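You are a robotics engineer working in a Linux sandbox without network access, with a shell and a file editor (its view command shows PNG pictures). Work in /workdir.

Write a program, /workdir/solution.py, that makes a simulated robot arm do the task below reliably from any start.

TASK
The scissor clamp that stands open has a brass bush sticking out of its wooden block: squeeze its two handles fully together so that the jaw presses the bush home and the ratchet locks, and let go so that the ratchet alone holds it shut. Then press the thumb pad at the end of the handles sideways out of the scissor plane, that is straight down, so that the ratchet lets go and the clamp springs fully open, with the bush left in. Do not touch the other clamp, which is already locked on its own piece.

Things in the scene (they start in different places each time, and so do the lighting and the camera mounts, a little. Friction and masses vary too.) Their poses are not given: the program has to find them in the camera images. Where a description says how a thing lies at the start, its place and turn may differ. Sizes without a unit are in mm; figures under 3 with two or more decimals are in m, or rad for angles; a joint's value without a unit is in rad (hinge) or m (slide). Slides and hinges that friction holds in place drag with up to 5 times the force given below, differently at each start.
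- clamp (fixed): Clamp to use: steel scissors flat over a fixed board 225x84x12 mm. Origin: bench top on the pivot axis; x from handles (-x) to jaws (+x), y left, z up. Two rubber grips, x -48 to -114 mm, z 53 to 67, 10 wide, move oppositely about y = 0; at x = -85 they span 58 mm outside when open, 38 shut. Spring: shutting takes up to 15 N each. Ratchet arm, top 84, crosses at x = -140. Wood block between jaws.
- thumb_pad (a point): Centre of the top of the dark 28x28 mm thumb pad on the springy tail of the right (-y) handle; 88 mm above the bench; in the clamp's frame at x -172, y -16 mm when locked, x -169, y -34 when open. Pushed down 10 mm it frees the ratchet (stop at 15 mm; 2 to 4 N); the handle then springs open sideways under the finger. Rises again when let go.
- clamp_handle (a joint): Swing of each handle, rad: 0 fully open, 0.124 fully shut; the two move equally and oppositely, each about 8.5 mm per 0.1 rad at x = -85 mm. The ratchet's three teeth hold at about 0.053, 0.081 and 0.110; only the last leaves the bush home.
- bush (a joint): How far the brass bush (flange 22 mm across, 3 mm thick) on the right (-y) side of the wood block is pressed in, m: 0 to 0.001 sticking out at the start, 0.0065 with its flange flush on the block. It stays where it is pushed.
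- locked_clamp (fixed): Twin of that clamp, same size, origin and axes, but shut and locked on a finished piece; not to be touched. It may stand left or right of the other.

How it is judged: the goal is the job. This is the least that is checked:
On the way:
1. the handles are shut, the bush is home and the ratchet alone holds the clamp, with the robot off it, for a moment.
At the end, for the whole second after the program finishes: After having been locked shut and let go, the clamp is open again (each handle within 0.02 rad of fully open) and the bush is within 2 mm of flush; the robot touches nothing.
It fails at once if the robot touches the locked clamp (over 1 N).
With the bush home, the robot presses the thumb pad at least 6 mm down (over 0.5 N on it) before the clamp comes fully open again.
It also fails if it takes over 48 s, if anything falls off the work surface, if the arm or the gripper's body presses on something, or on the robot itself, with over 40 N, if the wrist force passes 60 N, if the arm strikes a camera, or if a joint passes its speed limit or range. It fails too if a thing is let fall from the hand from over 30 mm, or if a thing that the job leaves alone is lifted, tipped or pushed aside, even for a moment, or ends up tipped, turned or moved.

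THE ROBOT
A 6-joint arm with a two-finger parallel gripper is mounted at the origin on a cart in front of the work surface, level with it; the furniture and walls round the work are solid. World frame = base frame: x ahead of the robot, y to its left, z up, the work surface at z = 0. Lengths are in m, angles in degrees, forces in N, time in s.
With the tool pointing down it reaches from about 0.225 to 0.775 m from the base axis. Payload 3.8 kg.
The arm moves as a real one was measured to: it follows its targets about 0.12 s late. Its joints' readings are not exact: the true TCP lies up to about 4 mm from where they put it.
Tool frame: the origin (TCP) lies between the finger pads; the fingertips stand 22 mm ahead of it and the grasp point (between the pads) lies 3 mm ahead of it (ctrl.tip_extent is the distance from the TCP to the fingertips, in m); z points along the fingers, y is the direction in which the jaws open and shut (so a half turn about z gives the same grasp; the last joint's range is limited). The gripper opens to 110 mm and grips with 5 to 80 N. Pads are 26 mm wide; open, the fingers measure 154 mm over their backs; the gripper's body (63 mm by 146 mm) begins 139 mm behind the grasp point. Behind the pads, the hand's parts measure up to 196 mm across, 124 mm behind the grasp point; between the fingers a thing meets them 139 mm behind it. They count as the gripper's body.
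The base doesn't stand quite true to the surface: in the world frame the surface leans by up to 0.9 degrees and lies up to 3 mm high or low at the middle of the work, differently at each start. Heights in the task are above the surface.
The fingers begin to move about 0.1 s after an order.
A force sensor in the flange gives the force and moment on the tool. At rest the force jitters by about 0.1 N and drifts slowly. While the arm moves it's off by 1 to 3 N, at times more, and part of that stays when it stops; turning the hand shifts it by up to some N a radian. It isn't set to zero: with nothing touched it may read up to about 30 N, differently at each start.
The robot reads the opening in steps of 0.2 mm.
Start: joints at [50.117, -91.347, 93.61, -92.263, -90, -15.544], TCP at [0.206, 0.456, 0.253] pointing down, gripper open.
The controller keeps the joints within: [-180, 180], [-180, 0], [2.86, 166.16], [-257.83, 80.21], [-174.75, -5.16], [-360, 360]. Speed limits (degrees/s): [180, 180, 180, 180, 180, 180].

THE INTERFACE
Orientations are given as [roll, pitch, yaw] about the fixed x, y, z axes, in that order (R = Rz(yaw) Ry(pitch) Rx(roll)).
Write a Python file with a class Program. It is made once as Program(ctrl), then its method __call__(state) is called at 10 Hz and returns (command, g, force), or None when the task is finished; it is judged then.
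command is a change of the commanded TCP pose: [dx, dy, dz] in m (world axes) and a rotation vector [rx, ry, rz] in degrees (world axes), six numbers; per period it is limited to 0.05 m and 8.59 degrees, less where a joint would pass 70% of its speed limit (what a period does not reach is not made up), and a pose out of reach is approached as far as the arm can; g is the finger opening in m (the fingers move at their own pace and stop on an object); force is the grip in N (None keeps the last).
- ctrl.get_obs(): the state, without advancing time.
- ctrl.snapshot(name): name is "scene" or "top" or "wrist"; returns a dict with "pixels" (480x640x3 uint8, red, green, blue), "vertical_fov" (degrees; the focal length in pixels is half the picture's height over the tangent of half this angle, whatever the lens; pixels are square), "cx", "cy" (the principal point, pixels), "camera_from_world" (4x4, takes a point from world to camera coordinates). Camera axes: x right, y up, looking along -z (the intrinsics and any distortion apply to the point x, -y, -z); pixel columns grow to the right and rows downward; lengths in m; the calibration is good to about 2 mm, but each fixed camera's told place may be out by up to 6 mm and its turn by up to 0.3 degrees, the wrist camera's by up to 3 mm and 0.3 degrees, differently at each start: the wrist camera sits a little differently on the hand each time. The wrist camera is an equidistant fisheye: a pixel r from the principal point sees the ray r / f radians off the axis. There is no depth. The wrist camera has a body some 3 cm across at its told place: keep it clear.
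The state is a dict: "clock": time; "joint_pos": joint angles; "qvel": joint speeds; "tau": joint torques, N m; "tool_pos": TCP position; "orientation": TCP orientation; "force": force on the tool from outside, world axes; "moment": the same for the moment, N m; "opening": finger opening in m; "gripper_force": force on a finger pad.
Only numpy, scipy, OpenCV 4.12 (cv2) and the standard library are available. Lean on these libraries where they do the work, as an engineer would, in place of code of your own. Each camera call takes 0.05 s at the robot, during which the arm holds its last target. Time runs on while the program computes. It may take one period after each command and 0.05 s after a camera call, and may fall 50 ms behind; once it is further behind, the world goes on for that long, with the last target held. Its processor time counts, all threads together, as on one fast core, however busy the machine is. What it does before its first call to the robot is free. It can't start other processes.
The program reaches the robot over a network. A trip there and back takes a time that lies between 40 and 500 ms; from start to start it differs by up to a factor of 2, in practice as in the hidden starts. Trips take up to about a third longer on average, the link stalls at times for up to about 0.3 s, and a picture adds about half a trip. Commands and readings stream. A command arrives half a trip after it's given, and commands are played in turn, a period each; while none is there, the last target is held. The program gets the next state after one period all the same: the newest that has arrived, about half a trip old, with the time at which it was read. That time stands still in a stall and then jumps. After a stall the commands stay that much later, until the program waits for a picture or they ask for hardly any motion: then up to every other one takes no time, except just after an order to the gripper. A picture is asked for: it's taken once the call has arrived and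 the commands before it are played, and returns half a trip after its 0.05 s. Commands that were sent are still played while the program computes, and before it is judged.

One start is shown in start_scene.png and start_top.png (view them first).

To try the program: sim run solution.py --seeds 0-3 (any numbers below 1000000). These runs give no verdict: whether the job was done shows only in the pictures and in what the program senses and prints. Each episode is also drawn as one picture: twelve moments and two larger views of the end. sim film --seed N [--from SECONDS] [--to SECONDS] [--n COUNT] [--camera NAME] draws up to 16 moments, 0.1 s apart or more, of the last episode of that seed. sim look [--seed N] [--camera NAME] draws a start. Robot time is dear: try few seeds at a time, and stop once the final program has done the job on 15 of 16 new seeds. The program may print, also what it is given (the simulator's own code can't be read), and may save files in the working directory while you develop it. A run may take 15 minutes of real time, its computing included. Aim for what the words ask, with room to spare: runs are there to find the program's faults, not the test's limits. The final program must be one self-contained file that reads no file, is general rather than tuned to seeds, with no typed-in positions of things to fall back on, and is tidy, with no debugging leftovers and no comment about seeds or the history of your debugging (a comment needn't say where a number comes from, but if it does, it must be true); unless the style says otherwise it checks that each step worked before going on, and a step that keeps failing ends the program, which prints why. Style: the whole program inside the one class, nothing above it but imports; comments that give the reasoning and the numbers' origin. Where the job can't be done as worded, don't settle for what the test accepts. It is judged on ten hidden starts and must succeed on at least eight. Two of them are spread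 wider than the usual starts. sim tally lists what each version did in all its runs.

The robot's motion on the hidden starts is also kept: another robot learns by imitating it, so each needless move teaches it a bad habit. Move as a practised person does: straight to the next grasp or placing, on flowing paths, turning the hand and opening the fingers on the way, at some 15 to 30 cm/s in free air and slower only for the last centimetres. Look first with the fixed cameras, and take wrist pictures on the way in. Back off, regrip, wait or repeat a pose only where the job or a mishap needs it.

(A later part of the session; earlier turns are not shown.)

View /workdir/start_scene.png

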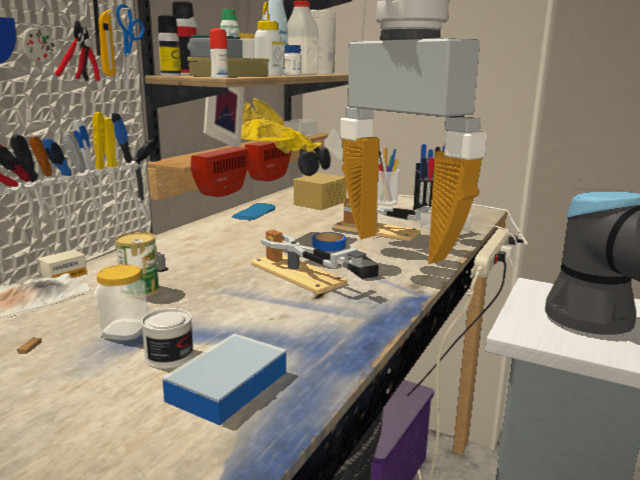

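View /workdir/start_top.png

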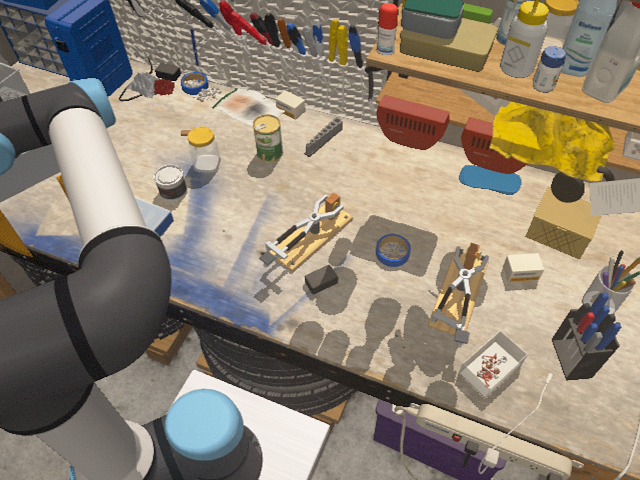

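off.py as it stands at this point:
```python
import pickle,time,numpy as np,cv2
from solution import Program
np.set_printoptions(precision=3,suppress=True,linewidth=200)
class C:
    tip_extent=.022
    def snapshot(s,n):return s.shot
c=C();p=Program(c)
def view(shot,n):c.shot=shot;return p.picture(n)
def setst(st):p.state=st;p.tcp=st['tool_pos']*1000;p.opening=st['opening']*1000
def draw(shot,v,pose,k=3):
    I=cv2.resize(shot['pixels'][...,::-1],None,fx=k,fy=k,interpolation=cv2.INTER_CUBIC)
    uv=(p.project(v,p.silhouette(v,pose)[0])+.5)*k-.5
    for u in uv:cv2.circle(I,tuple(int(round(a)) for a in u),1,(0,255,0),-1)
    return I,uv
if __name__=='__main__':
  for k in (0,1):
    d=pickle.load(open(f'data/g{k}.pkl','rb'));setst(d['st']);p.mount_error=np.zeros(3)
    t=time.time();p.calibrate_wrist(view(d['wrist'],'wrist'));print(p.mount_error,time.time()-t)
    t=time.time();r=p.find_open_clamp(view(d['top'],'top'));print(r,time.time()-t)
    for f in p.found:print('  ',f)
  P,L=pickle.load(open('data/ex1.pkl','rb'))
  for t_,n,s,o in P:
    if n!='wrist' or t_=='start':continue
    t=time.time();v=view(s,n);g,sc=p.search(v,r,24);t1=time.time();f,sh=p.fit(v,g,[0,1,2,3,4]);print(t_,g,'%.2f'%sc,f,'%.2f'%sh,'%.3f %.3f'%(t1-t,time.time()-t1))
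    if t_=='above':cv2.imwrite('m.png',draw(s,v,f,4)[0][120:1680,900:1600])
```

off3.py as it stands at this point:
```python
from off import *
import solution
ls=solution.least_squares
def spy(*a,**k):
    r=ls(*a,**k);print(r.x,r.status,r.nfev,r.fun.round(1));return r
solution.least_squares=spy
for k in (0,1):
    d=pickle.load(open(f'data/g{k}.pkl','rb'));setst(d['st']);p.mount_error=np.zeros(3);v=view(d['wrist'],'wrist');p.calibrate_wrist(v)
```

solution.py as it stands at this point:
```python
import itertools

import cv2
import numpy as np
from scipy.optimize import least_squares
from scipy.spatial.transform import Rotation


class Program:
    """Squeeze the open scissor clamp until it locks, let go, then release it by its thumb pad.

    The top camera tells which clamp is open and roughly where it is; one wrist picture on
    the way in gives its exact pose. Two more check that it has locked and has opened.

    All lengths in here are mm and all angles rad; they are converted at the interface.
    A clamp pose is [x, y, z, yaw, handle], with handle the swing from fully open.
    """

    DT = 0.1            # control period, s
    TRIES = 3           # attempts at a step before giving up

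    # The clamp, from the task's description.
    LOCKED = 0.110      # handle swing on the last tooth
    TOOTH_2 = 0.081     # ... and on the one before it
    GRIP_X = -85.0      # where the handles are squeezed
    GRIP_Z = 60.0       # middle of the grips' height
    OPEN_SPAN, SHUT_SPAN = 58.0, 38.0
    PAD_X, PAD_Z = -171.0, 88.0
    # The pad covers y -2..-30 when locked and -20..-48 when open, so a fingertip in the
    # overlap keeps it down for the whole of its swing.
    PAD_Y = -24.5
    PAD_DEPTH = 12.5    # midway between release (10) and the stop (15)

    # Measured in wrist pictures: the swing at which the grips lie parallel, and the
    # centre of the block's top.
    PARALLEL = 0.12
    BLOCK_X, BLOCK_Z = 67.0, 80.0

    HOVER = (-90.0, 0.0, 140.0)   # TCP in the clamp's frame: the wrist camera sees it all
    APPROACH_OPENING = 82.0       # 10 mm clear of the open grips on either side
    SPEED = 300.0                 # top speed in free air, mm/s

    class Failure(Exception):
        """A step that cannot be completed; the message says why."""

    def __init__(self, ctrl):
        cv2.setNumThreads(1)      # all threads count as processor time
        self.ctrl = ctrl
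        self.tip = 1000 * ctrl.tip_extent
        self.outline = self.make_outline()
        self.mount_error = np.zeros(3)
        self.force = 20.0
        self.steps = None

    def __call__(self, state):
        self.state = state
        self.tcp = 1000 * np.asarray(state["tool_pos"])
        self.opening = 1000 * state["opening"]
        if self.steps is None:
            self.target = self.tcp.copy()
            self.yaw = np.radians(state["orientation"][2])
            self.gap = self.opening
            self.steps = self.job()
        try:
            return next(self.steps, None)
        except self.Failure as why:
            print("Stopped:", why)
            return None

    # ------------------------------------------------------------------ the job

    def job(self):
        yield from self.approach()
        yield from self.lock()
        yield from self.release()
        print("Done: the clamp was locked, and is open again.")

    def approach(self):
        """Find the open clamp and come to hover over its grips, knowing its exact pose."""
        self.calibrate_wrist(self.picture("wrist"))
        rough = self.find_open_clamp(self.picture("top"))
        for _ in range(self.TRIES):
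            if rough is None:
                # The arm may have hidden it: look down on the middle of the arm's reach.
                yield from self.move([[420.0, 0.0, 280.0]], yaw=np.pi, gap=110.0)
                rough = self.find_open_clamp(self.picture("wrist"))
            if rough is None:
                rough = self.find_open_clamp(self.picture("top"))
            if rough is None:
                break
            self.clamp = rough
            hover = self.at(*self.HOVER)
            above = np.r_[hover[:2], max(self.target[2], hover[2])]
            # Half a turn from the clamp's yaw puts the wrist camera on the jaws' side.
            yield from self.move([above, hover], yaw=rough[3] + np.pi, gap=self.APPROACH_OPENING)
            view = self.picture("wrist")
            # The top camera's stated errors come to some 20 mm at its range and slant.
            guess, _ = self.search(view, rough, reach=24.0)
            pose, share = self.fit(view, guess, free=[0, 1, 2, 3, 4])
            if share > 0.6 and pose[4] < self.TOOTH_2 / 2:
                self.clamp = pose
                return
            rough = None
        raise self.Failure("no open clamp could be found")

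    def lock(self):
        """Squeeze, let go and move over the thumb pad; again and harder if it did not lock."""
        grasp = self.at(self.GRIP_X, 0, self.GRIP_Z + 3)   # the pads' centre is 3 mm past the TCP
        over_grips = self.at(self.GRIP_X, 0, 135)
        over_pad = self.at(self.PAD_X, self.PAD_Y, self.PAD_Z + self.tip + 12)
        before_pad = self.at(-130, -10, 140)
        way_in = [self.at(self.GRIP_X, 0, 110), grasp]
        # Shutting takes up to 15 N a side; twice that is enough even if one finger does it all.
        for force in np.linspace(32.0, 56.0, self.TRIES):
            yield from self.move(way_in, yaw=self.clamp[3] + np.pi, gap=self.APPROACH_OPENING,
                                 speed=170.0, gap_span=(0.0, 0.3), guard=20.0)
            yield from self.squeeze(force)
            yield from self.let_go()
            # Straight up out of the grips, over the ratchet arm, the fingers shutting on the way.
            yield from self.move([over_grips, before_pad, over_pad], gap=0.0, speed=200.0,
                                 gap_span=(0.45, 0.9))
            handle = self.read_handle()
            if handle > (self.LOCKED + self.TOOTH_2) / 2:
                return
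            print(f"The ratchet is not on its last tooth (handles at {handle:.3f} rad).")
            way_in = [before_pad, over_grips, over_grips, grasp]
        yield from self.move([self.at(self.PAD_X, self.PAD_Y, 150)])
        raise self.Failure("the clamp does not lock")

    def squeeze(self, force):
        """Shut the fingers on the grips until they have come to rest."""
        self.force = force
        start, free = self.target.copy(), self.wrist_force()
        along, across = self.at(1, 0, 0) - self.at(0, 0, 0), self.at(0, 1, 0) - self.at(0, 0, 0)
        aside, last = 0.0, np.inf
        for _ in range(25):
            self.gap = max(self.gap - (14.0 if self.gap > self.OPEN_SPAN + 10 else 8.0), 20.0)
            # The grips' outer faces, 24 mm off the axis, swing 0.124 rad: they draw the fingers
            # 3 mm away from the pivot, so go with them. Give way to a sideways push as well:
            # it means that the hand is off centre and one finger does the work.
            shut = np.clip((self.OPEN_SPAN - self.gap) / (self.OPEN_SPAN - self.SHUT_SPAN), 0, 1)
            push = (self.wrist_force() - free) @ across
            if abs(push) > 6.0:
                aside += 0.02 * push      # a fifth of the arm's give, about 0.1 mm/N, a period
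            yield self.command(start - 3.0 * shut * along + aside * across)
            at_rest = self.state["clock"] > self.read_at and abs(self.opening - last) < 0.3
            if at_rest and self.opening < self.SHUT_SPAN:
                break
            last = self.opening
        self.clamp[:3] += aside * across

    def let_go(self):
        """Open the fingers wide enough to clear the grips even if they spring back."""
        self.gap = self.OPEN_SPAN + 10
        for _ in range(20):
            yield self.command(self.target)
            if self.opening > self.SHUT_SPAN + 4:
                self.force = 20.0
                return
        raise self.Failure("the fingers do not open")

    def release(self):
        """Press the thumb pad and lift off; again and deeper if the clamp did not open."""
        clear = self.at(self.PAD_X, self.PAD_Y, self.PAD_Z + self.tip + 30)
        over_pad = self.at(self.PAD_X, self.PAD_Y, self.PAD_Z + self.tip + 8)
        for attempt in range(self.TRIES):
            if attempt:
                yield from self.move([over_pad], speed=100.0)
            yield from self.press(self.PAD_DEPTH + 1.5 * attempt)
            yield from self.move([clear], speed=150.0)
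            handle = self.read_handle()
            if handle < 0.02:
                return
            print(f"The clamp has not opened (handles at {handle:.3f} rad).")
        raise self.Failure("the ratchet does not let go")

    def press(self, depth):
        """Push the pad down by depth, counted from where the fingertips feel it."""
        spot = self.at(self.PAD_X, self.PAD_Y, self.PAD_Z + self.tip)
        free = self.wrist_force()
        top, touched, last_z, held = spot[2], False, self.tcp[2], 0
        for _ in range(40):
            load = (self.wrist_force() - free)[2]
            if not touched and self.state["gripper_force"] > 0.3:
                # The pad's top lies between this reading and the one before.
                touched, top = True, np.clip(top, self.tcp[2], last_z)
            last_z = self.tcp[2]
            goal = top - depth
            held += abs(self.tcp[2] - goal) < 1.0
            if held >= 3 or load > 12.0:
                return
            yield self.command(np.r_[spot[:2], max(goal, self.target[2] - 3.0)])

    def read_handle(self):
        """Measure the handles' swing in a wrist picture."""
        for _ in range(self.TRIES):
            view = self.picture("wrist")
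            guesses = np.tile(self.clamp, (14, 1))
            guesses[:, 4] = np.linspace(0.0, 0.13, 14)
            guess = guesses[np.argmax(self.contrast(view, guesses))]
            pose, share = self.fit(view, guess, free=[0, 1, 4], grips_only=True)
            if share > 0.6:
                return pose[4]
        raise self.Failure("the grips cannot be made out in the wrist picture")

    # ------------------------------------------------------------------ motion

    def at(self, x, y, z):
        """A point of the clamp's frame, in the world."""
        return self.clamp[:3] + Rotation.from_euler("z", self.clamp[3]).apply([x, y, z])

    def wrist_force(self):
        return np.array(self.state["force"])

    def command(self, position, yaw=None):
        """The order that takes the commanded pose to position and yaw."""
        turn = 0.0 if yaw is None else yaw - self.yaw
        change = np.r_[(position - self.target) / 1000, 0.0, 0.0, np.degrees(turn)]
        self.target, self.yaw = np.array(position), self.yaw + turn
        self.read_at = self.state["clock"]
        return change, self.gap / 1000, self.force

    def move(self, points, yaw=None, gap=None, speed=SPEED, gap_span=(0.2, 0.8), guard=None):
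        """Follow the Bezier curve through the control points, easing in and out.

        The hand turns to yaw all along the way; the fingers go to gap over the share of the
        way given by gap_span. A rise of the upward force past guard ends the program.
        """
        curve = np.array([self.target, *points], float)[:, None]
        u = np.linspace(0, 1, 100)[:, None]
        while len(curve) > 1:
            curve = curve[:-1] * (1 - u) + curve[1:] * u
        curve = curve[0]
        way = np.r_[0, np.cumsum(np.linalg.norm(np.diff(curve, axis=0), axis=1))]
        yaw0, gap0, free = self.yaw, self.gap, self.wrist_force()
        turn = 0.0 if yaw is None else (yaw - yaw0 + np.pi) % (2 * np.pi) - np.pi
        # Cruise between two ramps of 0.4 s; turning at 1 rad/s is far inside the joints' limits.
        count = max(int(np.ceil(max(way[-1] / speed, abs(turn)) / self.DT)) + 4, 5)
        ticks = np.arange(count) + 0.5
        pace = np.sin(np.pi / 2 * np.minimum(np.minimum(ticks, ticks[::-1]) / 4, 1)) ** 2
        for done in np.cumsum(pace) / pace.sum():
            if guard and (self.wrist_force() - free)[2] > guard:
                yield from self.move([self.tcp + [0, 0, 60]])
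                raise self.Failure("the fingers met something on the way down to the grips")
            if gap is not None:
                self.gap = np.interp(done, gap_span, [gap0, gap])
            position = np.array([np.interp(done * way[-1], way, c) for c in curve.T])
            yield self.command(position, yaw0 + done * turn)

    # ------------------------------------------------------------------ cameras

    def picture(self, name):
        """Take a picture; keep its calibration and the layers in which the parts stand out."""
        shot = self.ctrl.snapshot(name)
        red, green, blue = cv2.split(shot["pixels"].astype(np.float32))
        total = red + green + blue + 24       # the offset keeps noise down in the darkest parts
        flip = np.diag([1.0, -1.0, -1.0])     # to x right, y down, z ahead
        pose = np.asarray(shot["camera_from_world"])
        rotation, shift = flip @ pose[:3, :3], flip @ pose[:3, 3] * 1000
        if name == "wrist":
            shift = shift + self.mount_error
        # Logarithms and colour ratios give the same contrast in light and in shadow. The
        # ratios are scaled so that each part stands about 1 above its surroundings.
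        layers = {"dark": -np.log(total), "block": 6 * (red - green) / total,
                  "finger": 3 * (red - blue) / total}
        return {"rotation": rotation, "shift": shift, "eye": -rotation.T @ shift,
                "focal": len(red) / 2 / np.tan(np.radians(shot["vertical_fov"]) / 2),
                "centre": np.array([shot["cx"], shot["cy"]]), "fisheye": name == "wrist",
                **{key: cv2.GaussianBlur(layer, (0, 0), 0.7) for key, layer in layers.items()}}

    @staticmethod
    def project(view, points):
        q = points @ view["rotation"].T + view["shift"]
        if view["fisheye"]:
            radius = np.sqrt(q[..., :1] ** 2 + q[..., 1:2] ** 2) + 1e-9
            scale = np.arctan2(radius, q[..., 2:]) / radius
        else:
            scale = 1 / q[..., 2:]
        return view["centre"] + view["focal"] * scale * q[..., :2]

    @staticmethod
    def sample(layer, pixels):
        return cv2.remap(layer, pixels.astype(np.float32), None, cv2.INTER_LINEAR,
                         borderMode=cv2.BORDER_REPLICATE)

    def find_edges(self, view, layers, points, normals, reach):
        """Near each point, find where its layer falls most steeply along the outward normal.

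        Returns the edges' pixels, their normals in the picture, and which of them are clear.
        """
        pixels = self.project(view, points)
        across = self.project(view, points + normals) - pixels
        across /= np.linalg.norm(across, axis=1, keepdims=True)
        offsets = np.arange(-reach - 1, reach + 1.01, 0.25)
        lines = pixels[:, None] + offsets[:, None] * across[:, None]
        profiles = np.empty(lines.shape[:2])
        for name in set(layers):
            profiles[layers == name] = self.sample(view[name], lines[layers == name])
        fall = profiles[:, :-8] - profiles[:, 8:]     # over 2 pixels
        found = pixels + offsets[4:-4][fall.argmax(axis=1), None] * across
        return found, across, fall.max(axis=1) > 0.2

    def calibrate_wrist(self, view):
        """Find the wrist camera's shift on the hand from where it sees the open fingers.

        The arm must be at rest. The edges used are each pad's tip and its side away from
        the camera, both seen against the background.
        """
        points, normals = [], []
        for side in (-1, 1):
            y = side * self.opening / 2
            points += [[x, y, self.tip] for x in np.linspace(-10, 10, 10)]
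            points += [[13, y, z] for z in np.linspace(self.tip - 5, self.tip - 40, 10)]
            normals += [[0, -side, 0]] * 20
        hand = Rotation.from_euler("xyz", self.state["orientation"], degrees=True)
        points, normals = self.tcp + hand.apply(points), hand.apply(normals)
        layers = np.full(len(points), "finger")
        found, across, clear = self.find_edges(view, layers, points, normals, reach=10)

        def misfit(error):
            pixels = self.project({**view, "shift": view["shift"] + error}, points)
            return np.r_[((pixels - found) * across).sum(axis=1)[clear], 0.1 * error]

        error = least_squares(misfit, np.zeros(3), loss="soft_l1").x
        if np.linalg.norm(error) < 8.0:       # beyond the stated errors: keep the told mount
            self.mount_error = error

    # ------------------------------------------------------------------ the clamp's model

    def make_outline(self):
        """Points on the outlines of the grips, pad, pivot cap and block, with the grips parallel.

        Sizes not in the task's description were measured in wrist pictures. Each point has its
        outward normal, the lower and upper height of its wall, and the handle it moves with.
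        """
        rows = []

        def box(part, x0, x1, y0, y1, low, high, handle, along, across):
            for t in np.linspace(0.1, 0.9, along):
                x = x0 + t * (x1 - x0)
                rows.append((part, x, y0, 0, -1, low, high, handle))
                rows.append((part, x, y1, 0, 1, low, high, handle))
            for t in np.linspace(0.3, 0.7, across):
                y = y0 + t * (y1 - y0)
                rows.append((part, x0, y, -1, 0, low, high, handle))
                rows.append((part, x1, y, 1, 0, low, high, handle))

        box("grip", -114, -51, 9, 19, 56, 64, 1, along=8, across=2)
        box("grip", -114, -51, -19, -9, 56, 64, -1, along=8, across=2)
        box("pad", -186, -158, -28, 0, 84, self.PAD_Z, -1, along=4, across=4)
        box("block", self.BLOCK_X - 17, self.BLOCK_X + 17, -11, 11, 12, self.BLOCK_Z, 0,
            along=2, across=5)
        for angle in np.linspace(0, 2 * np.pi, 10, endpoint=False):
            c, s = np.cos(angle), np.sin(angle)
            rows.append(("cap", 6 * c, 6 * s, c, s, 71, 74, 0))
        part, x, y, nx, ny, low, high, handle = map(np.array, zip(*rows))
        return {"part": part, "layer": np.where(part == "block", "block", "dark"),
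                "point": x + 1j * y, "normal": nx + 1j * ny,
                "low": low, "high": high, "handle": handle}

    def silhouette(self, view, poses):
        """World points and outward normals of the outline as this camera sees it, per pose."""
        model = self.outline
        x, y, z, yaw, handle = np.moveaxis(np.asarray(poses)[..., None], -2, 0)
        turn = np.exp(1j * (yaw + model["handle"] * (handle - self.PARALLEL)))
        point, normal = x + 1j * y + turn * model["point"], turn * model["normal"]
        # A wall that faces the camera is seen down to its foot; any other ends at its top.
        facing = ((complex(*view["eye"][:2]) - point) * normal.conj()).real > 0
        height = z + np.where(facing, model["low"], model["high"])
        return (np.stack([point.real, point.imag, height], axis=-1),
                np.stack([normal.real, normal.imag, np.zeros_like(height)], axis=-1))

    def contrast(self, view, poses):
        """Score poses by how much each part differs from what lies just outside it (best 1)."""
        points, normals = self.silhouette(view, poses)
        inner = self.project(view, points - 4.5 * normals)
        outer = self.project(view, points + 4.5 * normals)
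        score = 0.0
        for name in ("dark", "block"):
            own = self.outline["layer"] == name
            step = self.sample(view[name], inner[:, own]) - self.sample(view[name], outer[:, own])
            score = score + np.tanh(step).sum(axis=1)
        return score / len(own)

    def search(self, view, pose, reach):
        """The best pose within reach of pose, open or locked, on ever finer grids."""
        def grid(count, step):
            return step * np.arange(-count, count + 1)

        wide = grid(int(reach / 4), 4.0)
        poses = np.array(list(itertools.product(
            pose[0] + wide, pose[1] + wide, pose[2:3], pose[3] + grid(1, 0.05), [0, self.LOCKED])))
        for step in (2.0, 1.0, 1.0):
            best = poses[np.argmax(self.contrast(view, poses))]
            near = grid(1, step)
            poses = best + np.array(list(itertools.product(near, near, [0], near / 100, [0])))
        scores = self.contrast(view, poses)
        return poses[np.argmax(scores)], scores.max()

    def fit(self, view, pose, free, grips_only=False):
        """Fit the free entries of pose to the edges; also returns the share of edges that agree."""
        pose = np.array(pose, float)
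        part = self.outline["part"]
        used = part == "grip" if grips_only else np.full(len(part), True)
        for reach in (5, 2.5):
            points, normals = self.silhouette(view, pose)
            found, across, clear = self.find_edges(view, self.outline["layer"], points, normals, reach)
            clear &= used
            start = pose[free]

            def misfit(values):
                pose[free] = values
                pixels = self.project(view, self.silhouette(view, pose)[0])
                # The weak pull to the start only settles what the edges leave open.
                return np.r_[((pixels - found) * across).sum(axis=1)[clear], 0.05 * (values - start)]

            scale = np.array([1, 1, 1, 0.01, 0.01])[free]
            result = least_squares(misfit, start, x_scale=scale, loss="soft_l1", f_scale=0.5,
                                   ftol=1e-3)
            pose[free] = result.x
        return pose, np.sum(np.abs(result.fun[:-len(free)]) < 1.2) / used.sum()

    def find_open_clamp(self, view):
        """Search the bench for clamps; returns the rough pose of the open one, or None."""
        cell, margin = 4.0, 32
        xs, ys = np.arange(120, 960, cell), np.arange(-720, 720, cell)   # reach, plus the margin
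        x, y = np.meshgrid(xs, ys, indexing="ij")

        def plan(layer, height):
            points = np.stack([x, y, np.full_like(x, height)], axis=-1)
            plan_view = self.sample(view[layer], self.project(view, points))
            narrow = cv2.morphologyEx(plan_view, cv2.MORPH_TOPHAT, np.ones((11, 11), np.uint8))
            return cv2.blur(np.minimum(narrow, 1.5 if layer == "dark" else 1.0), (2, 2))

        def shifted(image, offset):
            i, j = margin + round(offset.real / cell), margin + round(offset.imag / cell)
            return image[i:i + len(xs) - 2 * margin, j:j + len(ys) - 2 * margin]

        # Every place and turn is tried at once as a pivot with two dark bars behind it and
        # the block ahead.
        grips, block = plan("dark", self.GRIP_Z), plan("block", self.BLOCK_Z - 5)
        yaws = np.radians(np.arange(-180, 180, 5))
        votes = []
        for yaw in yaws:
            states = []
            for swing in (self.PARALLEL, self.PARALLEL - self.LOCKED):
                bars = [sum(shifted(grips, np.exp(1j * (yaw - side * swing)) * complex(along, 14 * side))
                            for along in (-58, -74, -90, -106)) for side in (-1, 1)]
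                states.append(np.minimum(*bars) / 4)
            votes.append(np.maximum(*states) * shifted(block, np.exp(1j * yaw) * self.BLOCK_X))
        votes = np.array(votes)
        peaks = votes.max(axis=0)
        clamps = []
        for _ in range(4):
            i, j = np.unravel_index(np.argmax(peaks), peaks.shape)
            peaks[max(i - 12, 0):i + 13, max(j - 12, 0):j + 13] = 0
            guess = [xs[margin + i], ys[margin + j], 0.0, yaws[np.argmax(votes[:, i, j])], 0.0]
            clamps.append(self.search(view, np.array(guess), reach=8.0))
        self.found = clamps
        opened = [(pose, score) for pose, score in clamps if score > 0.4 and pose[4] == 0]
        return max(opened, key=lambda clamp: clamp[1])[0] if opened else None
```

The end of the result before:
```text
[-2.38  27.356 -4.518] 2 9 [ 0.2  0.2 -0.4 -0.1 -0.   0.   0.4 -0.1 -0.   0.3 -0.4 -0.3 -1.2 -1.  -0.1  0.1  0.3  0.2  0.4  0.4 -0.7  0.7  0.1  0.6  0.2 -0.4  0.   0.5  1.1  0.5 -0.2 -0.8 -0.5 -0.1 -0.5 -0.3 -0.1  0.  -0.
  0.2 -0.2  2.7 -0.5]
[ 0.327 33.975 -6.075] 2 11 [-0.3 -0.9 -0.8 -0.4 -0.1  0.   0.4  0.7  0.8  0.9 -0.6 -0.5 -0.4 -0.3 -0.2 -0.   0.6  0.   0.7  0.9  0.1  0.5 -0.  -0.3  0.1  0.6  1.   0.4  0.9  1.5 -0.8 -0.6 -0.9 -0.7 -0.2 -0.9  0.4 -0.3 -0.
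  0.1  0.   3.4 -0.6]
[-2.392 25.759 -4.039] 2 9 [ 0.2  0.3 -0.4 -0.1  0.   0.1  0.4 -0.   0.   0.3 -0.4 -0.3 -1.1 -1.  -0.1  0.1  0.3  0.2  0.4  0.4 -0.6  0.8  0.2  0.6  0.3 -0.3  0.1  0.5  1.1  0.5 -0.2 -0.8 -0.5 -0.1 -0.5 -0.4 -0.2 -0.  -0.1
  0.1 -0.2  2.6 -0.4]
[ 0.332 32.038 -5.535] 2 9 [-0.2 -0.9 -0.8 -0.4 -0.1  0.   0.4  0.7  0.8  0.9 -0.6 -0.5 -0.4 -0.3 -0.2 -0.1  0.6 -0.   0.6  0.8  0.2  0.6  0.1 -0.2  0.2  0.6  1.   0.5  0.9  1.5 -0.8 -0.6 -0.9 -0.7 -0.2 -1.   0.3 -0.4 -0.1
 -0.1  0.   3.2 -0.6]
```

```bash
cd /workdir; cat > off3.py <<'E'
from off import *
from scipy.spatial.transform import Rotation
from scipy.optimize import least_squares
D=[pickle.load(open(f'data/g{k}.pkl','rb')) for k in (0,1)]
V=[view(d['wrist'],'wrist') for d in D]
def model(st,g):
    pts=[];nr=[];w=st['opening']*500
    for s in(-1,1):
        for x in np.linspace(-9,9,8):pts.append([x,s*w,22]);nr.append([0,-s,0])
        for t in np.linspace(6,30,6):
            h=g[0]+g[1]*t
            pts.append([h,s*w,22-t]);nr.append([0,-s,0])
            pts.append([-h,s*(w+g[2]+g[3]*t),22-t]);nr.append([-1,0,0])
    R=Rotation.from_euler('xyz',st['orientation'],degrees=True)
    return st['tool_pos']*1000+R.apply(pts),R.apply(nr)
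x=np.r_[13,0,1.5,.3,np.zeros(6)]
for reach in(10,4,3):
    F=[]
    for k in(0,1):
        pts,nr=model(D[k]['st'],x);F.append(p.find_edges({**V[k],'shift':V[k]['shift']+x[4+3*k:7+3*k]},np.full(len(pts),'finger'),pts,nr,reach))
    def res(x):
        return np.concatenate([((p.project({**V[k],'shift':V[k]['shift']+x[4+3*k:7+3*k]},model(D[k]['st'],x)[0])-F[k][0])*F[k][1]).sum(1) for k in(0,1)]+[.1*x[4:],[2*(x[0]-13),x[2]-1.5]])
    r=least_squares(res,x,loss='soft_l1');x=r.x;print(x,r.fun.std())
print(r.fun.round(1))
E
python3 off3.py
```

```text
[14.503  0.182  1.626 -0.459 -2.492  3.836 -0.278  0.331  4.126 -0.019] 0.7515350100466385
[12.87   0.041  1.582  1.316 -2.155  1.659  0.346  0.487  1.644 -0.311] 1.9465876989612345
[12.79  -0.005  1.43   2.263 -2.419  2.399 -0.736  0.329  3.386 -0.778] 0.9571267347675467
[ 0.4 -0.3 -0.1 -0.1  0.2 -0.6 -0.3 -0.3 -0.3  1.2 -0.6 -0.6  0.4 -3.7  0.1 -2.4  0.8 -2.1  0.5  1.6 -0.1  0.1  0.4 -0.3 -0.8 -0.3 -0.1 -0.6 -0.9  1.1  0.1  2.6  0.5 -0.   1.2 -2.   0.8  2.3  0.2
  0.2 -0.8 -0.6 -0.3 -0.3 -0.1  0.2  0.2 -0.5  0.2  0.1  0.2 -0.9 -0.1  0.5  0.6  1.4  0.3  0.1  0.8 -1.9  0.9  0.1 -0.3 -0.1  0.4 -0.3 -0.   0.5  0.2  0.5 -0.9  0.2 -0.2 -0.9 -0.2 -3.7  0.2  1.2
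 -0.1  0.3 -0.2  0.2 -0.1  0.   0.3 -0.1 -0.4 -0.1]
```

```bash
cd /workdir; python3 - <<'E'
s=open('solution.py').read()
a=s.index('        points, normals = [], []\n        for side in (-1, 1):');b=s.index('        layers = np.full(len(points), "finger")')
s=s[:a]+'''        points, tangents = [], []
        for side in (-1, 1):
            y = side * self.opening / 2
            points += [[x, y, self.tip] for x in np.linspace(-8, 8, 10)]
            points += [[13, y, z] for z in np.linspace(self.tip - 8, self.tip - 40, 10)]
            tangents += [[side, 0, 0]] * 10 + [[0, 0, -side]] * 10
        hand = Rotation.from_euler("xyz", self.state["orientation"], degrees=True)
        points = self.tcp + hand.apply(points)
        normals = np.cross(hand.apply(tangents), points - view["eye"])
        normals /= np.linalg.norm(normals, axis=1, keepdims=True)
'''+s[b:]
s=s.replace('box("grip", -114, -51, 9, 19, 56, 64','box("grip", -114, -52, 9, 19, 56, 64').replace('box("grip", -114, -51, -19','box("grip", -114, -52, -19')
s=s.replace('box("pad", -186, -158, -28, 0, 84,','box("pad", -186, -158, -28, 0, 85,')
s=s.replace('self.BLOCK_X - 17, self.BLOCK_X + 17','self.BLOCK_X - 16.5, self.BLOCK_X + 16.5')
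open('solution.py','w').write(s)
E
cat > off3.py <<'E'
from off import *
import solution
ls=solution.least_squares
def spy(*a,**k):
    r=ls(*a,**k);print(r.x,r.status,r.nfev,r.fun.round(1));return r
solution.least_squares=spy
for k in (0,1):
    d=pickle.load(open(f'data/g{k}.pkl','rb'));setst(d['st']);p.mount_error=np.zeros(3);v=view(d['wrist'],'wrist');p.calibrate_wrist(v)
E
python3 off3.py;  OMP_NUM_THREADS=1 python3 off.py | tail -11
```

```text
[-2.452  1.604 -0.185] 4 11 [-0.3 -0.3 -0.  -0.  -0.1  0.2  0.2 -0.6 -0.3 -0.3 -0.1 -0.3  0.   0.1  0.1  0.2  0.3  0.4  0.5  0.3  0.2  0.2  0.4  0.7 -0.  -0.8 -0.5 -0.3  0.7  0.3 -0.1 -0.3 -0.1  0.1  0.1  0.3 -0.2 -0.2 -0.2
 -0.5 -0.2  0.2 -0. ]
[ 0.375  2.024 -0.463] 2 7 [-0.8 -0.8 -0.6 -0.6 -0.3 -0.3 -0.1 -0.   0.2  0.2  0.2  0.2  0.2  0.5  0.2  0.5  0.5 -0.2  0.3  0.3  0.9  0.1  0.1 -0.4 -0.1  0.1  0.4  0.4 -0.1  0.2  0.4 -0.1 -0.  -0.  -0.2 -0.2 -0.1 -0.3 -0.6
 -0.5  0.   0.2 -0. ]
left [610.    186.      0.     -0.339   0.   ] 0.56 [612.198 184.241   3.33   -0.336   0.   ] 0.72 0.125 0.024
right [612.    185.      0.     -0.339   0.   ] 0.60 [612.144 184.313   3.571  -0.346  -0.007] 0.75 0.034 0.013
back [613.    182.      0.     -0.329   0.   ] 0.64 [612.219 183.887   2.532  -0.341  -0.004] 0.74 0.037 0.024
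above [613.    185.      0.     -0.349   0.   ] 0.70 [611.908 184.14    3.41   -0.34   -0.003] 0.95 0.032 0.016
down [611.    185.      0.     -0.359   0.   ] 0.60 [611.906 183.638   2.895  -0.341  -0.003] 0.71 0.025 0.013
shut [611.    184.      0.     -0.349   0.11 ] 0.56 [612.113 183.623   3.556  -0.34    0.124] 0.60 0.023 0.013
rel [611.    185.      0.     -0.359   0.11 ] 0.60 [611.881 183.632   3.039  -0.342   0.107] 0.71 0.024 0.012
up [611.    183.      0.     -0.329   0.11 ] 0.70 [611.894 184.117   3.512  -0.339   0.108] 0.96 0.023 0.011
overpad [614.    182.      0.     -0.329   0.11 ] 0.57 [614.067 183.636  -1.422  -0.348   0.105] 0.64 0.024 0.010
pressed [612.    184.      0.     -0.319   0.11 ] 0.54 [613.528 183.694   0.339  -0.344   0.105] 0.59 0.023 0.011
end [613.    182.      0.     -0.339   0.11 ] 0.58 [613.903 183.885  -1.058  -0.345   0.105] 0.64 0.022 0.011
```

```bash
cd /workdir; cat > tail.py <<'E'


import pickle
Base = Program
class Program(Base):
    def __init__(s, c):
        s.pics = []; s.log = []; s.marks = []
        class W:
            tip_extent = c.tip_extent
            def snapshot(_, n):
                r = c.snapshot(n); s.pics.append((n, r, s.state)); return r
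        super().__init__(W())
    def fit(s, *a, **k):
        r = super().fit(*a, **k); print('t=%.1f fit' % s.state['clock'], r[0].round(3).tolist(), '%.2f' % r[1]); return r
    def find_open_clamp(s, v):
        r = super().find_open_clamp(v); print('rough', None if r is None else r.round(3).tolist(), 'mount', s.mount_error.round(1)); return r
    def squeeze(s, f):
        s.marks.append(('sq', len(s.log))); yield from super().squeeze(f); s.marks.append(('sq_end', len(s.log)))
    def press(s, f):
        s.marks.append(('pr', len(s.log))); yield from super().press(f); s.marks.append(('pr_end', len(s.log)))
    def __call__(s, st):
        r = super().__call__(st)
        s.log.append((dict(st), s.target.copy(), s.gap))
        if r is None:
            key = '%08d' % (abs(s.pics[1][1]['camera_from_world'][0, 3]) * 1e8 % 1e8)
            print('key', key)
            pickle.dump((s.pics, s.log, s.marks, getattr(s, 'clamp', None)), open(f'/workdir/data/r{key}.pkl', 'wb'))
        return r
E
cat > show.py <<'E'
import pickle,sys,numpy as np
from scipy.spatial.transform import Rotation as Rot
np.set_printoptions(precision=1,suppress=True,linewidth=200,floatmode='fixed')
P,L,M,c=pickle.load(open(f'data/r{sys.argv[1]}.pkl','rb'));R=Rot.from_euler('z',c[3]).as_matrix()
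i0=M[0][1];m={i:n for n,i in M}
for i,(st,p,g) in enumerate(L):
    if i>=i0-int(sys.argv[2]):print('%.2f'%st['clock'],(p-c[:3])@R,(st['tool_pos']*1000-c[:3])@R,(st['force']-L[i0][0]['force'])@R,'%.0f %.1f %.1f'%(g,st['opening']*1000,st['gripper_force']),m.get(i,''))
E
cat solution.py tail.py > dev.py; sim run dev.py --seeds 0 | tee out.txt; python3 show.py $(grep -o 'key [0-9]*' out.txt | cut -c5-) 16
```

```text
seed 0: ran (9.56 s, 0.06 s of it while the program computed)
  peaks (forces smoothed over 0.04 s; joint_speed as a share of its limit): {'wrist_N': 7.22, 'joint_speed': 0.21}
  printed:
    rough [622.0, 179.0, 0.0, -0.359, 0.0] mount [ 0.4  2.1 -0.5]
    t=2.4 fit [611.952, 184.081, 3.042, -0.34, -0.003] 0.94
    t=5.8 fit [614.38, 183.341, 3.042, -0.34, 0.107] 0.95
    t=8.0 fit [614.269, 183.464, 3.042, -0.34, -0.001] 0.95
    Done: the clamp was locked, and is open again.
    key 20772493
seed 0 drawn, picture: /workdir/pics/film_4_0.png
1 run
1.73 [-150.4   22.1  212.8] [-232.3   47.6  233.9] [-2.2  4.8  1.2] 84 93.7 0.0 
1.83 [-125.5   14.5  201.4] [-205.7   39.5  228.6] [-2.7  3.5  1.3] 82 90.8 0.0 
1.93 [-102.8    7.6  185.8] [-179.2   31.5  221.9] [-1.0  3.3  2.2] 82 87.8 0.0 
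2.03 [-85.9   2.4 165.2] [-153.3   23.6  213.4] [-0.6  3.0  1.9] 82 84.7 0.0 
2.13 [-79.6   0.5 146.8] [-128.5   16.0  202.0] [-1.3  1.7  2.4] 82 82.3 0.0 
2.23 [-78.8   0.3 138.0] [-106.1    9.1  186.7] [-0.6  1.3  2.4] 82 82.1 0.0 
2.32 [-78.8   0.3 137.0] [-91.7   4.6 170.9] [0.2 0.8 2.6] 82 82.1 0.0 
2.43 [-78.9   0.3 136.4] [-81.8   1.1 150.3] [ 0.6 -0.2 -0.5] 82 82.1 0.0 
2.73 [-79.9   0.2 131.9] [-78.9   0.2 137.1] [-0.3 -0.4  0.7] 82 82.1 0.0 
2.83 [-81.6   0.2 121.8] [-78.9   0.3 136.9] [-0.2 -0.5  1.3] 82 82.1 0.0 
2.92 [-83.2   0.1 107.6] [-79.0   0.4 135.8] [ 0.6 -0.3  1.6] 82 82.1 0.0 
3.02 [-84.3   0.0  92.7] [-79.8   0.3 131.4] [ 0.3 -0.9  2.6] 82 82.1 0.0 
3.12 [-84.8   0.0  78.4] [-81.2   0.3 122.0] [-0.1 -0.5  1.5] 82 82.1 0.0 
3.23 [-85.0   0.0  68.2] [-82.8   0.2 108.8] [ 0.0 -1.3  2.3] 82 82.1 0.0 
3.33 [-85.0   0.0  63.6] [-83.9   0.2  94.4] [ 0.6 -1.0  1.1] 82 82.1 0.0 
3.42 [-85.0   0.0  63.0] [-84.7   0.0  80.7] [-0.6 -0.8  1.1] 82 82.1 0.0 
3.52 [-85.0   0.0  63.0] [-85.0  -0.0  70.4] [0.0 0.0 0.0] 68 82.1 0.0 sq
3.62 [-85.0   0.0  63.0] [-85.1  -0.0  65.0] [-0.2 -0.9 -0.0] 60 82.1 0.0 
3.73 [-85.9   0.0  63.0] [-85.1  -0.0  63.3] [-0.6 -0.6  0.9] 52 82.1 0.0 
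3.83 [-87.1   0.0  63.0] [-85.1  -0.0  63.0] [-0.5 -0.6  1.0] 44 70.3 0.0 
3.92 [-88.0   0.0  63.0] [-85.1  -0.0  63.0] [-0.3 -1.1  1.0] 36 61.4 0.4 
4.03 [-88.0   0.0  63.0] [-86.0  -0.2  63.0] [ 0.3 -2.0  1.7] 28 53.4 10.7 
4.12 [-88.0   0.0  63.0] [-86.9  -0.2  62.9] [ 0.4 -2.1  0.4] 20 45.8 16.1 
4.21 [-88.0   0.0  63.0] [-87.8  -0.2  62.9] [-3.8 -1.2  3.2] 20 38.2 5.2 
4.32 [-88.0   0.0  63.0] [-88.1  -0.2  63.0] [-1.3 -1.5  2.0] 20 34.0 32.0 
4.42 [-88.0   0.0  63.0] [-88.1  -0.1  63.0] [-1.1 -1.7  2.1] 68 34.0 32.0 sq_end
4.53 [-88.0   0.0  63.0] [-88.1  -0.2  63.0] [-1.2 -1.5  2.0] 68 34.0 32.0 
4.62 [-88.0   0.0  63.0] [-88.1  -0.1  63.0] [-1.1 -2.0  1.8] 68 34.0 32.0 
4.72 [-88.0  -0.0  63.7] [-88.0   0.0  63.0] [-0.1  0.1  1.1] 68 56.1 0.0 
4.83 [-87.9  -0.0  69.7] [-88.0   0.0  63.0] [-0.2 -0.1  1.0] 68 66.7 0.0 
4.92 [-88.5  -0.3  83.0] [-88.0   0.0  63.1] [0.1 0.2 1.1] 68 67.8 0.0 
5.02 [-92.4  -1.4 101.1] [-88.0  -0.1  64.3] [-0.2 -0.5  0.1] 68 68.0 0.0 
5.11 [-101.7   -3.8  117.6] [-88.1  -0.2  68.9] [-1.0 -0.9 -0.7] 68 68.0 0.0 
5.22 [-117.2   -7.9  128.0] [-89.2  -0.5  82.5] [ 1.3 -0.6  0.2] 50 68.0 0.0 
5.33 [-135.4  -13.1  130.8] [-92.9  -1.5  99.0] [ 0.1 -0.1 -0.3] 28 68.0 0.0 
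5.42 [-153.0  -18.5  128.3] [-101.8   -3.8  114.8] [ 0.5 -0.3  1.3] 7 68.0 0.0 
5.53 [-165.1  -22.5  124.4] [-115.3   -7.4  125.4] [ 0.7 -0.6  3.0] 0 53.0 0.0 
5.62 [-170.4  -24.3  122.3] [-131.9  -12.0  129.5] [-0.3  0.1  1.8] 0 33.6 0.0 
5.72 [-171.0  -24.5  122.0] [-148.8  -17.1  128.5] [ 0.5 -0.8  2.6] 0 12.9 0.0 
5.83 [-171.0  -24.5  119.0] [-161.5  -21.2  125.4] [-0.7 -1.0  1.1] 0 1.9 0.0 pr
6.12 [-171.0  -24.5  116.0] [-170.9  -24.4  122.1] [-0.3  0.1  0.9] 0 0.4 0.0 
6.22 [-171.0  -24.5  113.0] [-170.9  -24.4  121.4] [-0.1 -0.7  1.2] 0 0.4 0.0 
6.33 [-171.0  -24.5  110.0] [-171.0  -24.5  119.0] [-0.4 -0.4  1.8] 0 0.4 0.0 
6.42 [-171.0  -24.5  107.0] [-171.0  -24.5  116.1] [-0.7 -0.6  1.1] 0 0.4 0.0 
6.53 [-171.0  -24.5  104.0] [-171.0  -24.5  113.1] [-0.4 -0.9  1.1] 0 0.4 0.0 
6.62 [-171.0  -24.5  101.0] [-171.0  -24.4  110.2] [-2.8 -0.6  4.5] 0 0.4 1.4 
6.72 [-171.0  -24.5   98.0] [-171.1  -24.4  107.4] [-1.9 -0.1  4.7] 0 0.4 1.6 
6.82 [-171.0  -24.5   97.7] [-171.1  -24.4  104.7] [-2.6 -0.6  4.5] 0 0.4 1.7 
6.92 [-171.0  -24.5   97.7] [-170.9  -24.5  101.5] [-0.8 -1.1  3.9] 0 0.4 1.1 
7.03 [-171.0  -24.5   97.7] [-171.0  -24.4   98.9] [-1.4 -0.6  3.6] 0 0.4 1.6 
7.12 [-171.0  -24.5   97.7] [-171.0  -24.4   98.2] [-3.0 -0.9  7.5] 0 0.4 3.1 
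7.22 [-171.0  -24.5   97.7] [-171.0  -24.3   98.1] [-3.2 -0.7  8.0] 0 0.4 3.3 
7.33 [-171.0  -24.5   98.2] [-171.0  -24.3   98.1] [-3.0 -0.6  8.1] 0 0.4 3.3 pr_end
7.42 [-171.0  -24.5  102.5] [-171.0  -24.3   98.1] [-3.3 -0.8  7.8] 0 0.4 3.3 
7.53 [-171.0  -24.5  112.1] [-171.0  -24.3   98.2] [-2.9 -0.6  7.5] 0 0.4 3.2 
7.62 [-171.0  -24.5  125.5] [-171.1  -24.4   98.9] [-1.6 -0.1  4.0] 0 0.4 1.6 
7.72 [-171.0  -24.5  135.2] [-171.0  -24.5  103.3] [0.1 0.2 1.1] 0 0.4 0.8 
7.83 [-171.0  -24.5  139.5] [-171.0  -24.5  112.0] [-0.1 -0.0  0.4] 0 0.4 0.2 
7.92 [-171.0  -24.5  140.0] [-170.9  -24.4  123.6] [-0.6  0.3  1.6] 0 0.4 0.0 
8.01 [-171.0  -24.5  140.0] [-170.8  -24.4  131.9] [-0.5 -0.7  1.7] 0 0.4 0.0
```

```bash
cd /workdir; sim film --seed 0 --from 6.4 --to 8.3 --n 16 --camera wrist
```

View /workdir/pics/film_4_0.png

```text
picture: /workdir/pics/part_0_0.png
```

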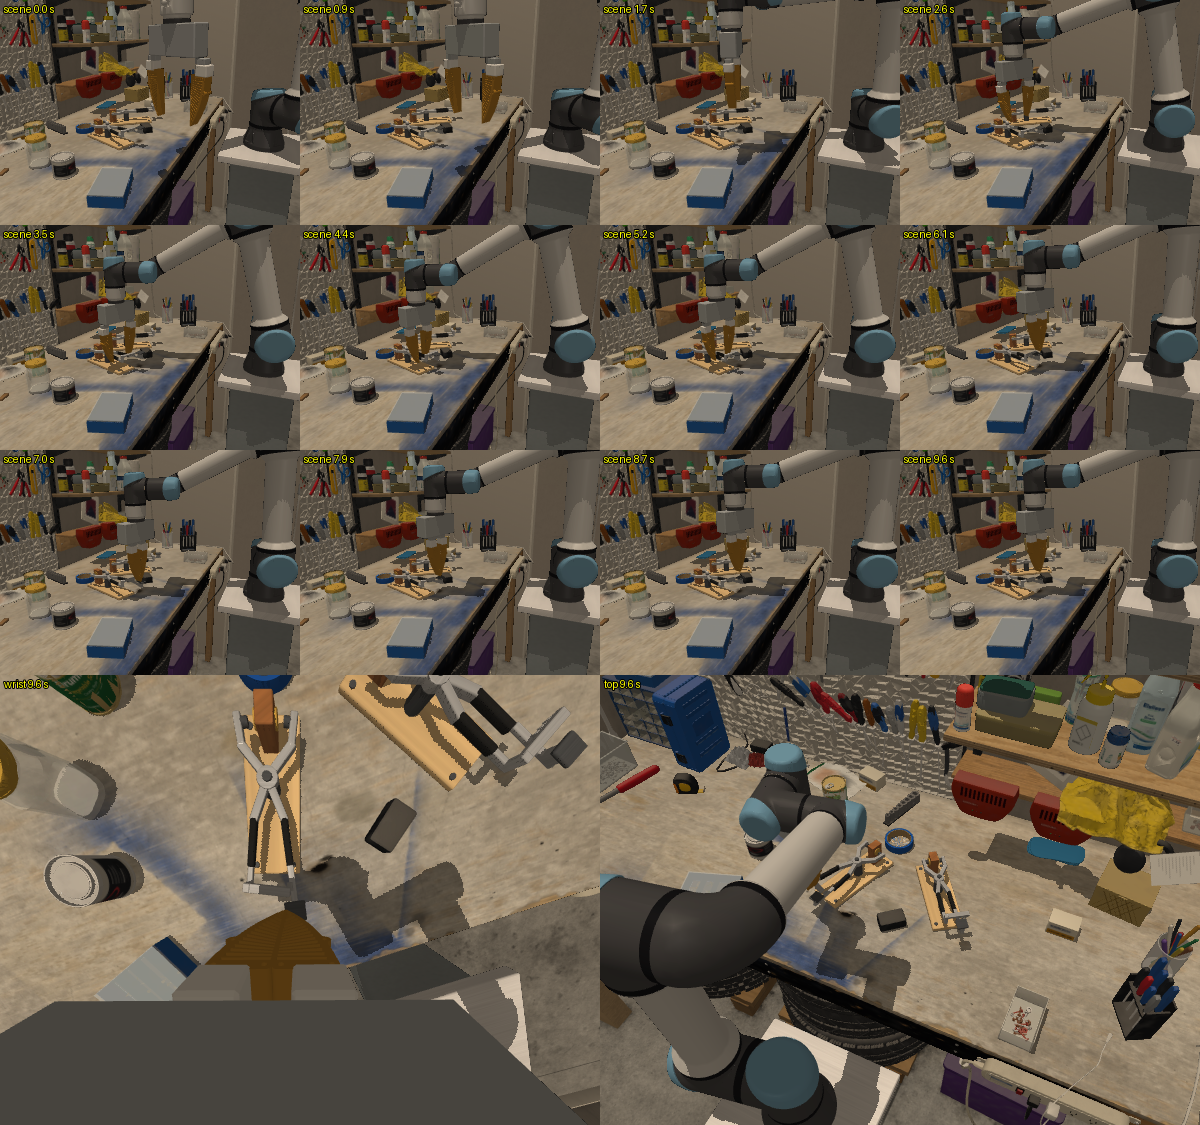

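```bash
cd /workdir; cat > summ.py <<'E'
import pickle,sys,re,numpy as np
from scipy.spatial.transform import Rotation as Rot
np.set_printoptions(precision=1,suppress=True,linewidth=220,floatmode='fixed')
for seed,key in re.findall(r'seed (\d+): .*?key (\d+)',open('out.txt').read(),re.S):
    P,L,M,c=pickle.load(open(f'data/r{key}.pkl','rb'));R=Rot.from_euler('z',c[3]).as_matrix();m=dict(M)
    F=np.array([(l[0]['force']-L[m['sq']][0]['force'])@R for l in L]);sq=slice(m['sq'],m['sq_end']+2)
    print(seed,'squeeze F',F[m['sq_end']],'max',np.abs(F[sq]).max(0),'open %.1f'%(1000*L[m['sq_end']][0]['opening']))
    print('   ',' '.join('%.1f:%.1f'%(l[0]['tool_pos'][2]*1000-c[2],l[0]['gripper_force']) for l in L[m['pr']+3:m['pr_end']+2]))
E
sim run dev.py --seeds 1-6 | tee out.txt; python3 summ.py
```

```text
seed 1: ran (10.18 s)
  peaks (forces smoothed over 0.04 s; joint_speed as a share of its limit): {'wrist_N': 6.94, 'joint_speed': 0.29}
  printed:
    rough [514.0, -180.0, 0.0, 0.155, 0.0] mount [-2.4  1.6 -0.1]
    t=3.1 fit [519.798, -183.749, -2.53, 0.139, -0.003] 0.76
    t=6.5 fit [522.589, -182.917, -2.53, 0.139, 0.107] 0.95
    t=8.6 fit [522.45, -183.035, -2.53, 0.139, -0.0] 0.95
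    Done: the clamp was locked, and is open again.
    key 20090570
seed 2: ran (10.08 s)
  peaks (forces smoothed over 0.04 s; joint_speed as a share of its limit): {'wrist_N': 5.92, 'joint_speed': 0.21}
  printed:
    rough [558.0, 55.0, 0.0, -0.718, 0.0] mount [0.2 1.9 1.3]
    t=2.7 fit [549.48, 56.801, -1.305, -0.714, -0.002] 0.85
    t=6.2 fit [551.33, 55.267, -1.305, -0.714, 0.107] 0.95
    t=8.5 fit [551.389, 55.19, -1.305, -0.714, -0.0] 0.95
    Done: the clamp was locked, and is open again.
    key 20017817
seed 3: ran (10.4 s, 0.06 s of it while the program computed)
  peaks (forces smoothed over 0.04 s; joint_speed as a share of its limit): {'wrist_N': 3.68, 'joint_speed': 0.26}
  printed:
    rough [560.0, -127.0, 0.0, 0.282, 0.0] mount [-0.4  0.4 -1.2]
    t=3.2 fit [563.528, -119.061, -4.429, 0.296, -0.002] 0.75
    t=6.6 fit [565.598, -118.248, -4.429, 0.296, 0.107] 0.95
    t=8.8 fit [565.564, -118.181, -4.429, 0.296, 0.001] 0.95
    Done: the clamp was locked, and is open again.
    key 21125603
seed 4: ran (9.51 s, 0.07 s of it while the program computed)
  peaks (forces smoothed over 0.04 s; joint_speed as a share of its limit): {'wrist_N': 3.76, 'joint_speed': 0.19}
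  printed:
    rough [591.0, 238.0, 0.0, 0.097, 0.0] mount [-0.3 -0.7  1.9]
    t=2.2 fit [595.884, 247.342, 0.303, 0.113, -0.002] 0.85
    t=5.8 fit [598.4, 247.863, 0.303, 0.113, 0.107] 0.95
    t=8.0 fit [598.413, 247.877, 0.303, 0.113, -0.0] 0.95
    Done: the clamp was locked, and is open again.
    key 20882944
seed 5: ran (10.96 s, 0.09 s of it while the program computed)
  peaks (forces smoothed over 0.04 s; joint_speed as a share of its limit): {'wrist_N': 4.69, 'joint_speed': 0.28}
  printed:
    rough [534.0, -234.0, 0.0, 0.01, 0.0] mount [ 0.4 -2.4  1.2]
    t=3.6 fit [542.655, -227.989, -6.21, 0.025, -0.003] 0.91
    t=7.0 fit [544.692, -227.879, -6.21, 0.025, 0.107] 0.95
    t=9.3 fit [544.745, -227.804, -6.21, 0.025, -0.002] 0.93
    Done: the clamp was locked, and is open again.
    key 20268837
seed 6: ran (9.87 s, 0.09 s of it while the program computed)
  peaks (forces smoothed over 0.04 s; joint_speed as a share of its limit): {'wrist_N': 4.47, 'joint_speed': 0.18}
  printed:
    rough [590.0, 272.0, 0.0, -0.02, 0.0] mount [ 0.5  0.9 -2. ]
    t=2.3 fit [586.859, 273.57, 2.185, 0.005, -0.002] 0.91
    t=6.0 fit [589.625, 273.532, 2.185, 0.005, 0.109] 0.95
    t=8.2 fit [589.431, 273.634, 2.185, 0.005, 0.001] 0.95
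    Done: the clamp was locked, and is open again.
    key 23122693
seed 1 drawn, picture: /workdir/pics/film_10_1.png
seed 2 drawn, picture: /workdir/pics/film_10_2.png
seed 3 drawn, picture: /workdir/pics/film_10_3.png
seed 4 drawn, picture: /workdir/pics/film_10_4.png
seed 5 drawn, picture: /workdir/pics/film_10_5.png
seed 6 drawn, picture: /workdir/pics/film_10_6.png
6 run
1 squeeze F [-0.6 -1.2  1.4] max [1.8 1.5 2.3] open 34.0
    119.0:0.0 116.1:0.0 113.1:1.4 110.2:1.6 108.0:1.7 104.6:1.1 101.9:1.4 101.0:2.9 100.9:3.2 100.9:3.2 100.9:3.2
2 squeeze F [0.4 2.5 0.2] max [2.5 2.7 1.7] open 34.0
    118.7:0.0 116.0:0.0 113.3:0.0 110.7:1.3 107.7:1.5 105.0:1.7 101.5:1.1 99.5:1.4 98.6:2.5 98.5:2.7 98.5:2.8 98.5:2.8
3 squeeze F [-1.2 -0.5  0.1] max [4.1 0.5 1.3] open 33.8
    119.2:0.0 116.3:0.0 113.6:0.0 112.9:0.0 107.9:1.4 106.4:1.5 103.2:1.6 100.3:1.0 98.3:1.2 97.8:1.3 97.7:1.3 97.6:1.3
4 squeeze F [-1.2 -1.0  0.6] max [2.7 1.7 2.7] open 34.0
    119.0:0.0 115.8:0.0 112.9:1.1 110.2:1.5 107.0:1.6 104.0:1.3 101.8:1.2 100.7:1.4 100.5:1.4 100.5:1.4 100.5:1.4
5 squeeze F [ 0.1 -0.7  1.0] max [1.0 1.0 2.5] open 34.0
    120.1:0.0 117.6:0.0 114.1:0.0 111.4:1.3 108.7:1.5 106.0:1.6 106.0:1.6 100.3:1.3 99.2:1.9 99.1:2.1 99.1:2.2 99.0:2.2
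6 squeeze F [ 0.1 -0.5  1.7] max [1.9 1.0 3.4] open 33.8
    119.8:0.0 117.2:0.0 114.5:0.0 111.4:1.2 108.4:1.5 106.5:1.6 102.5:1.1 100.4:1.3 99.2:1.8 99.1:2.0 99.1:2.0 99.1:2.0
```

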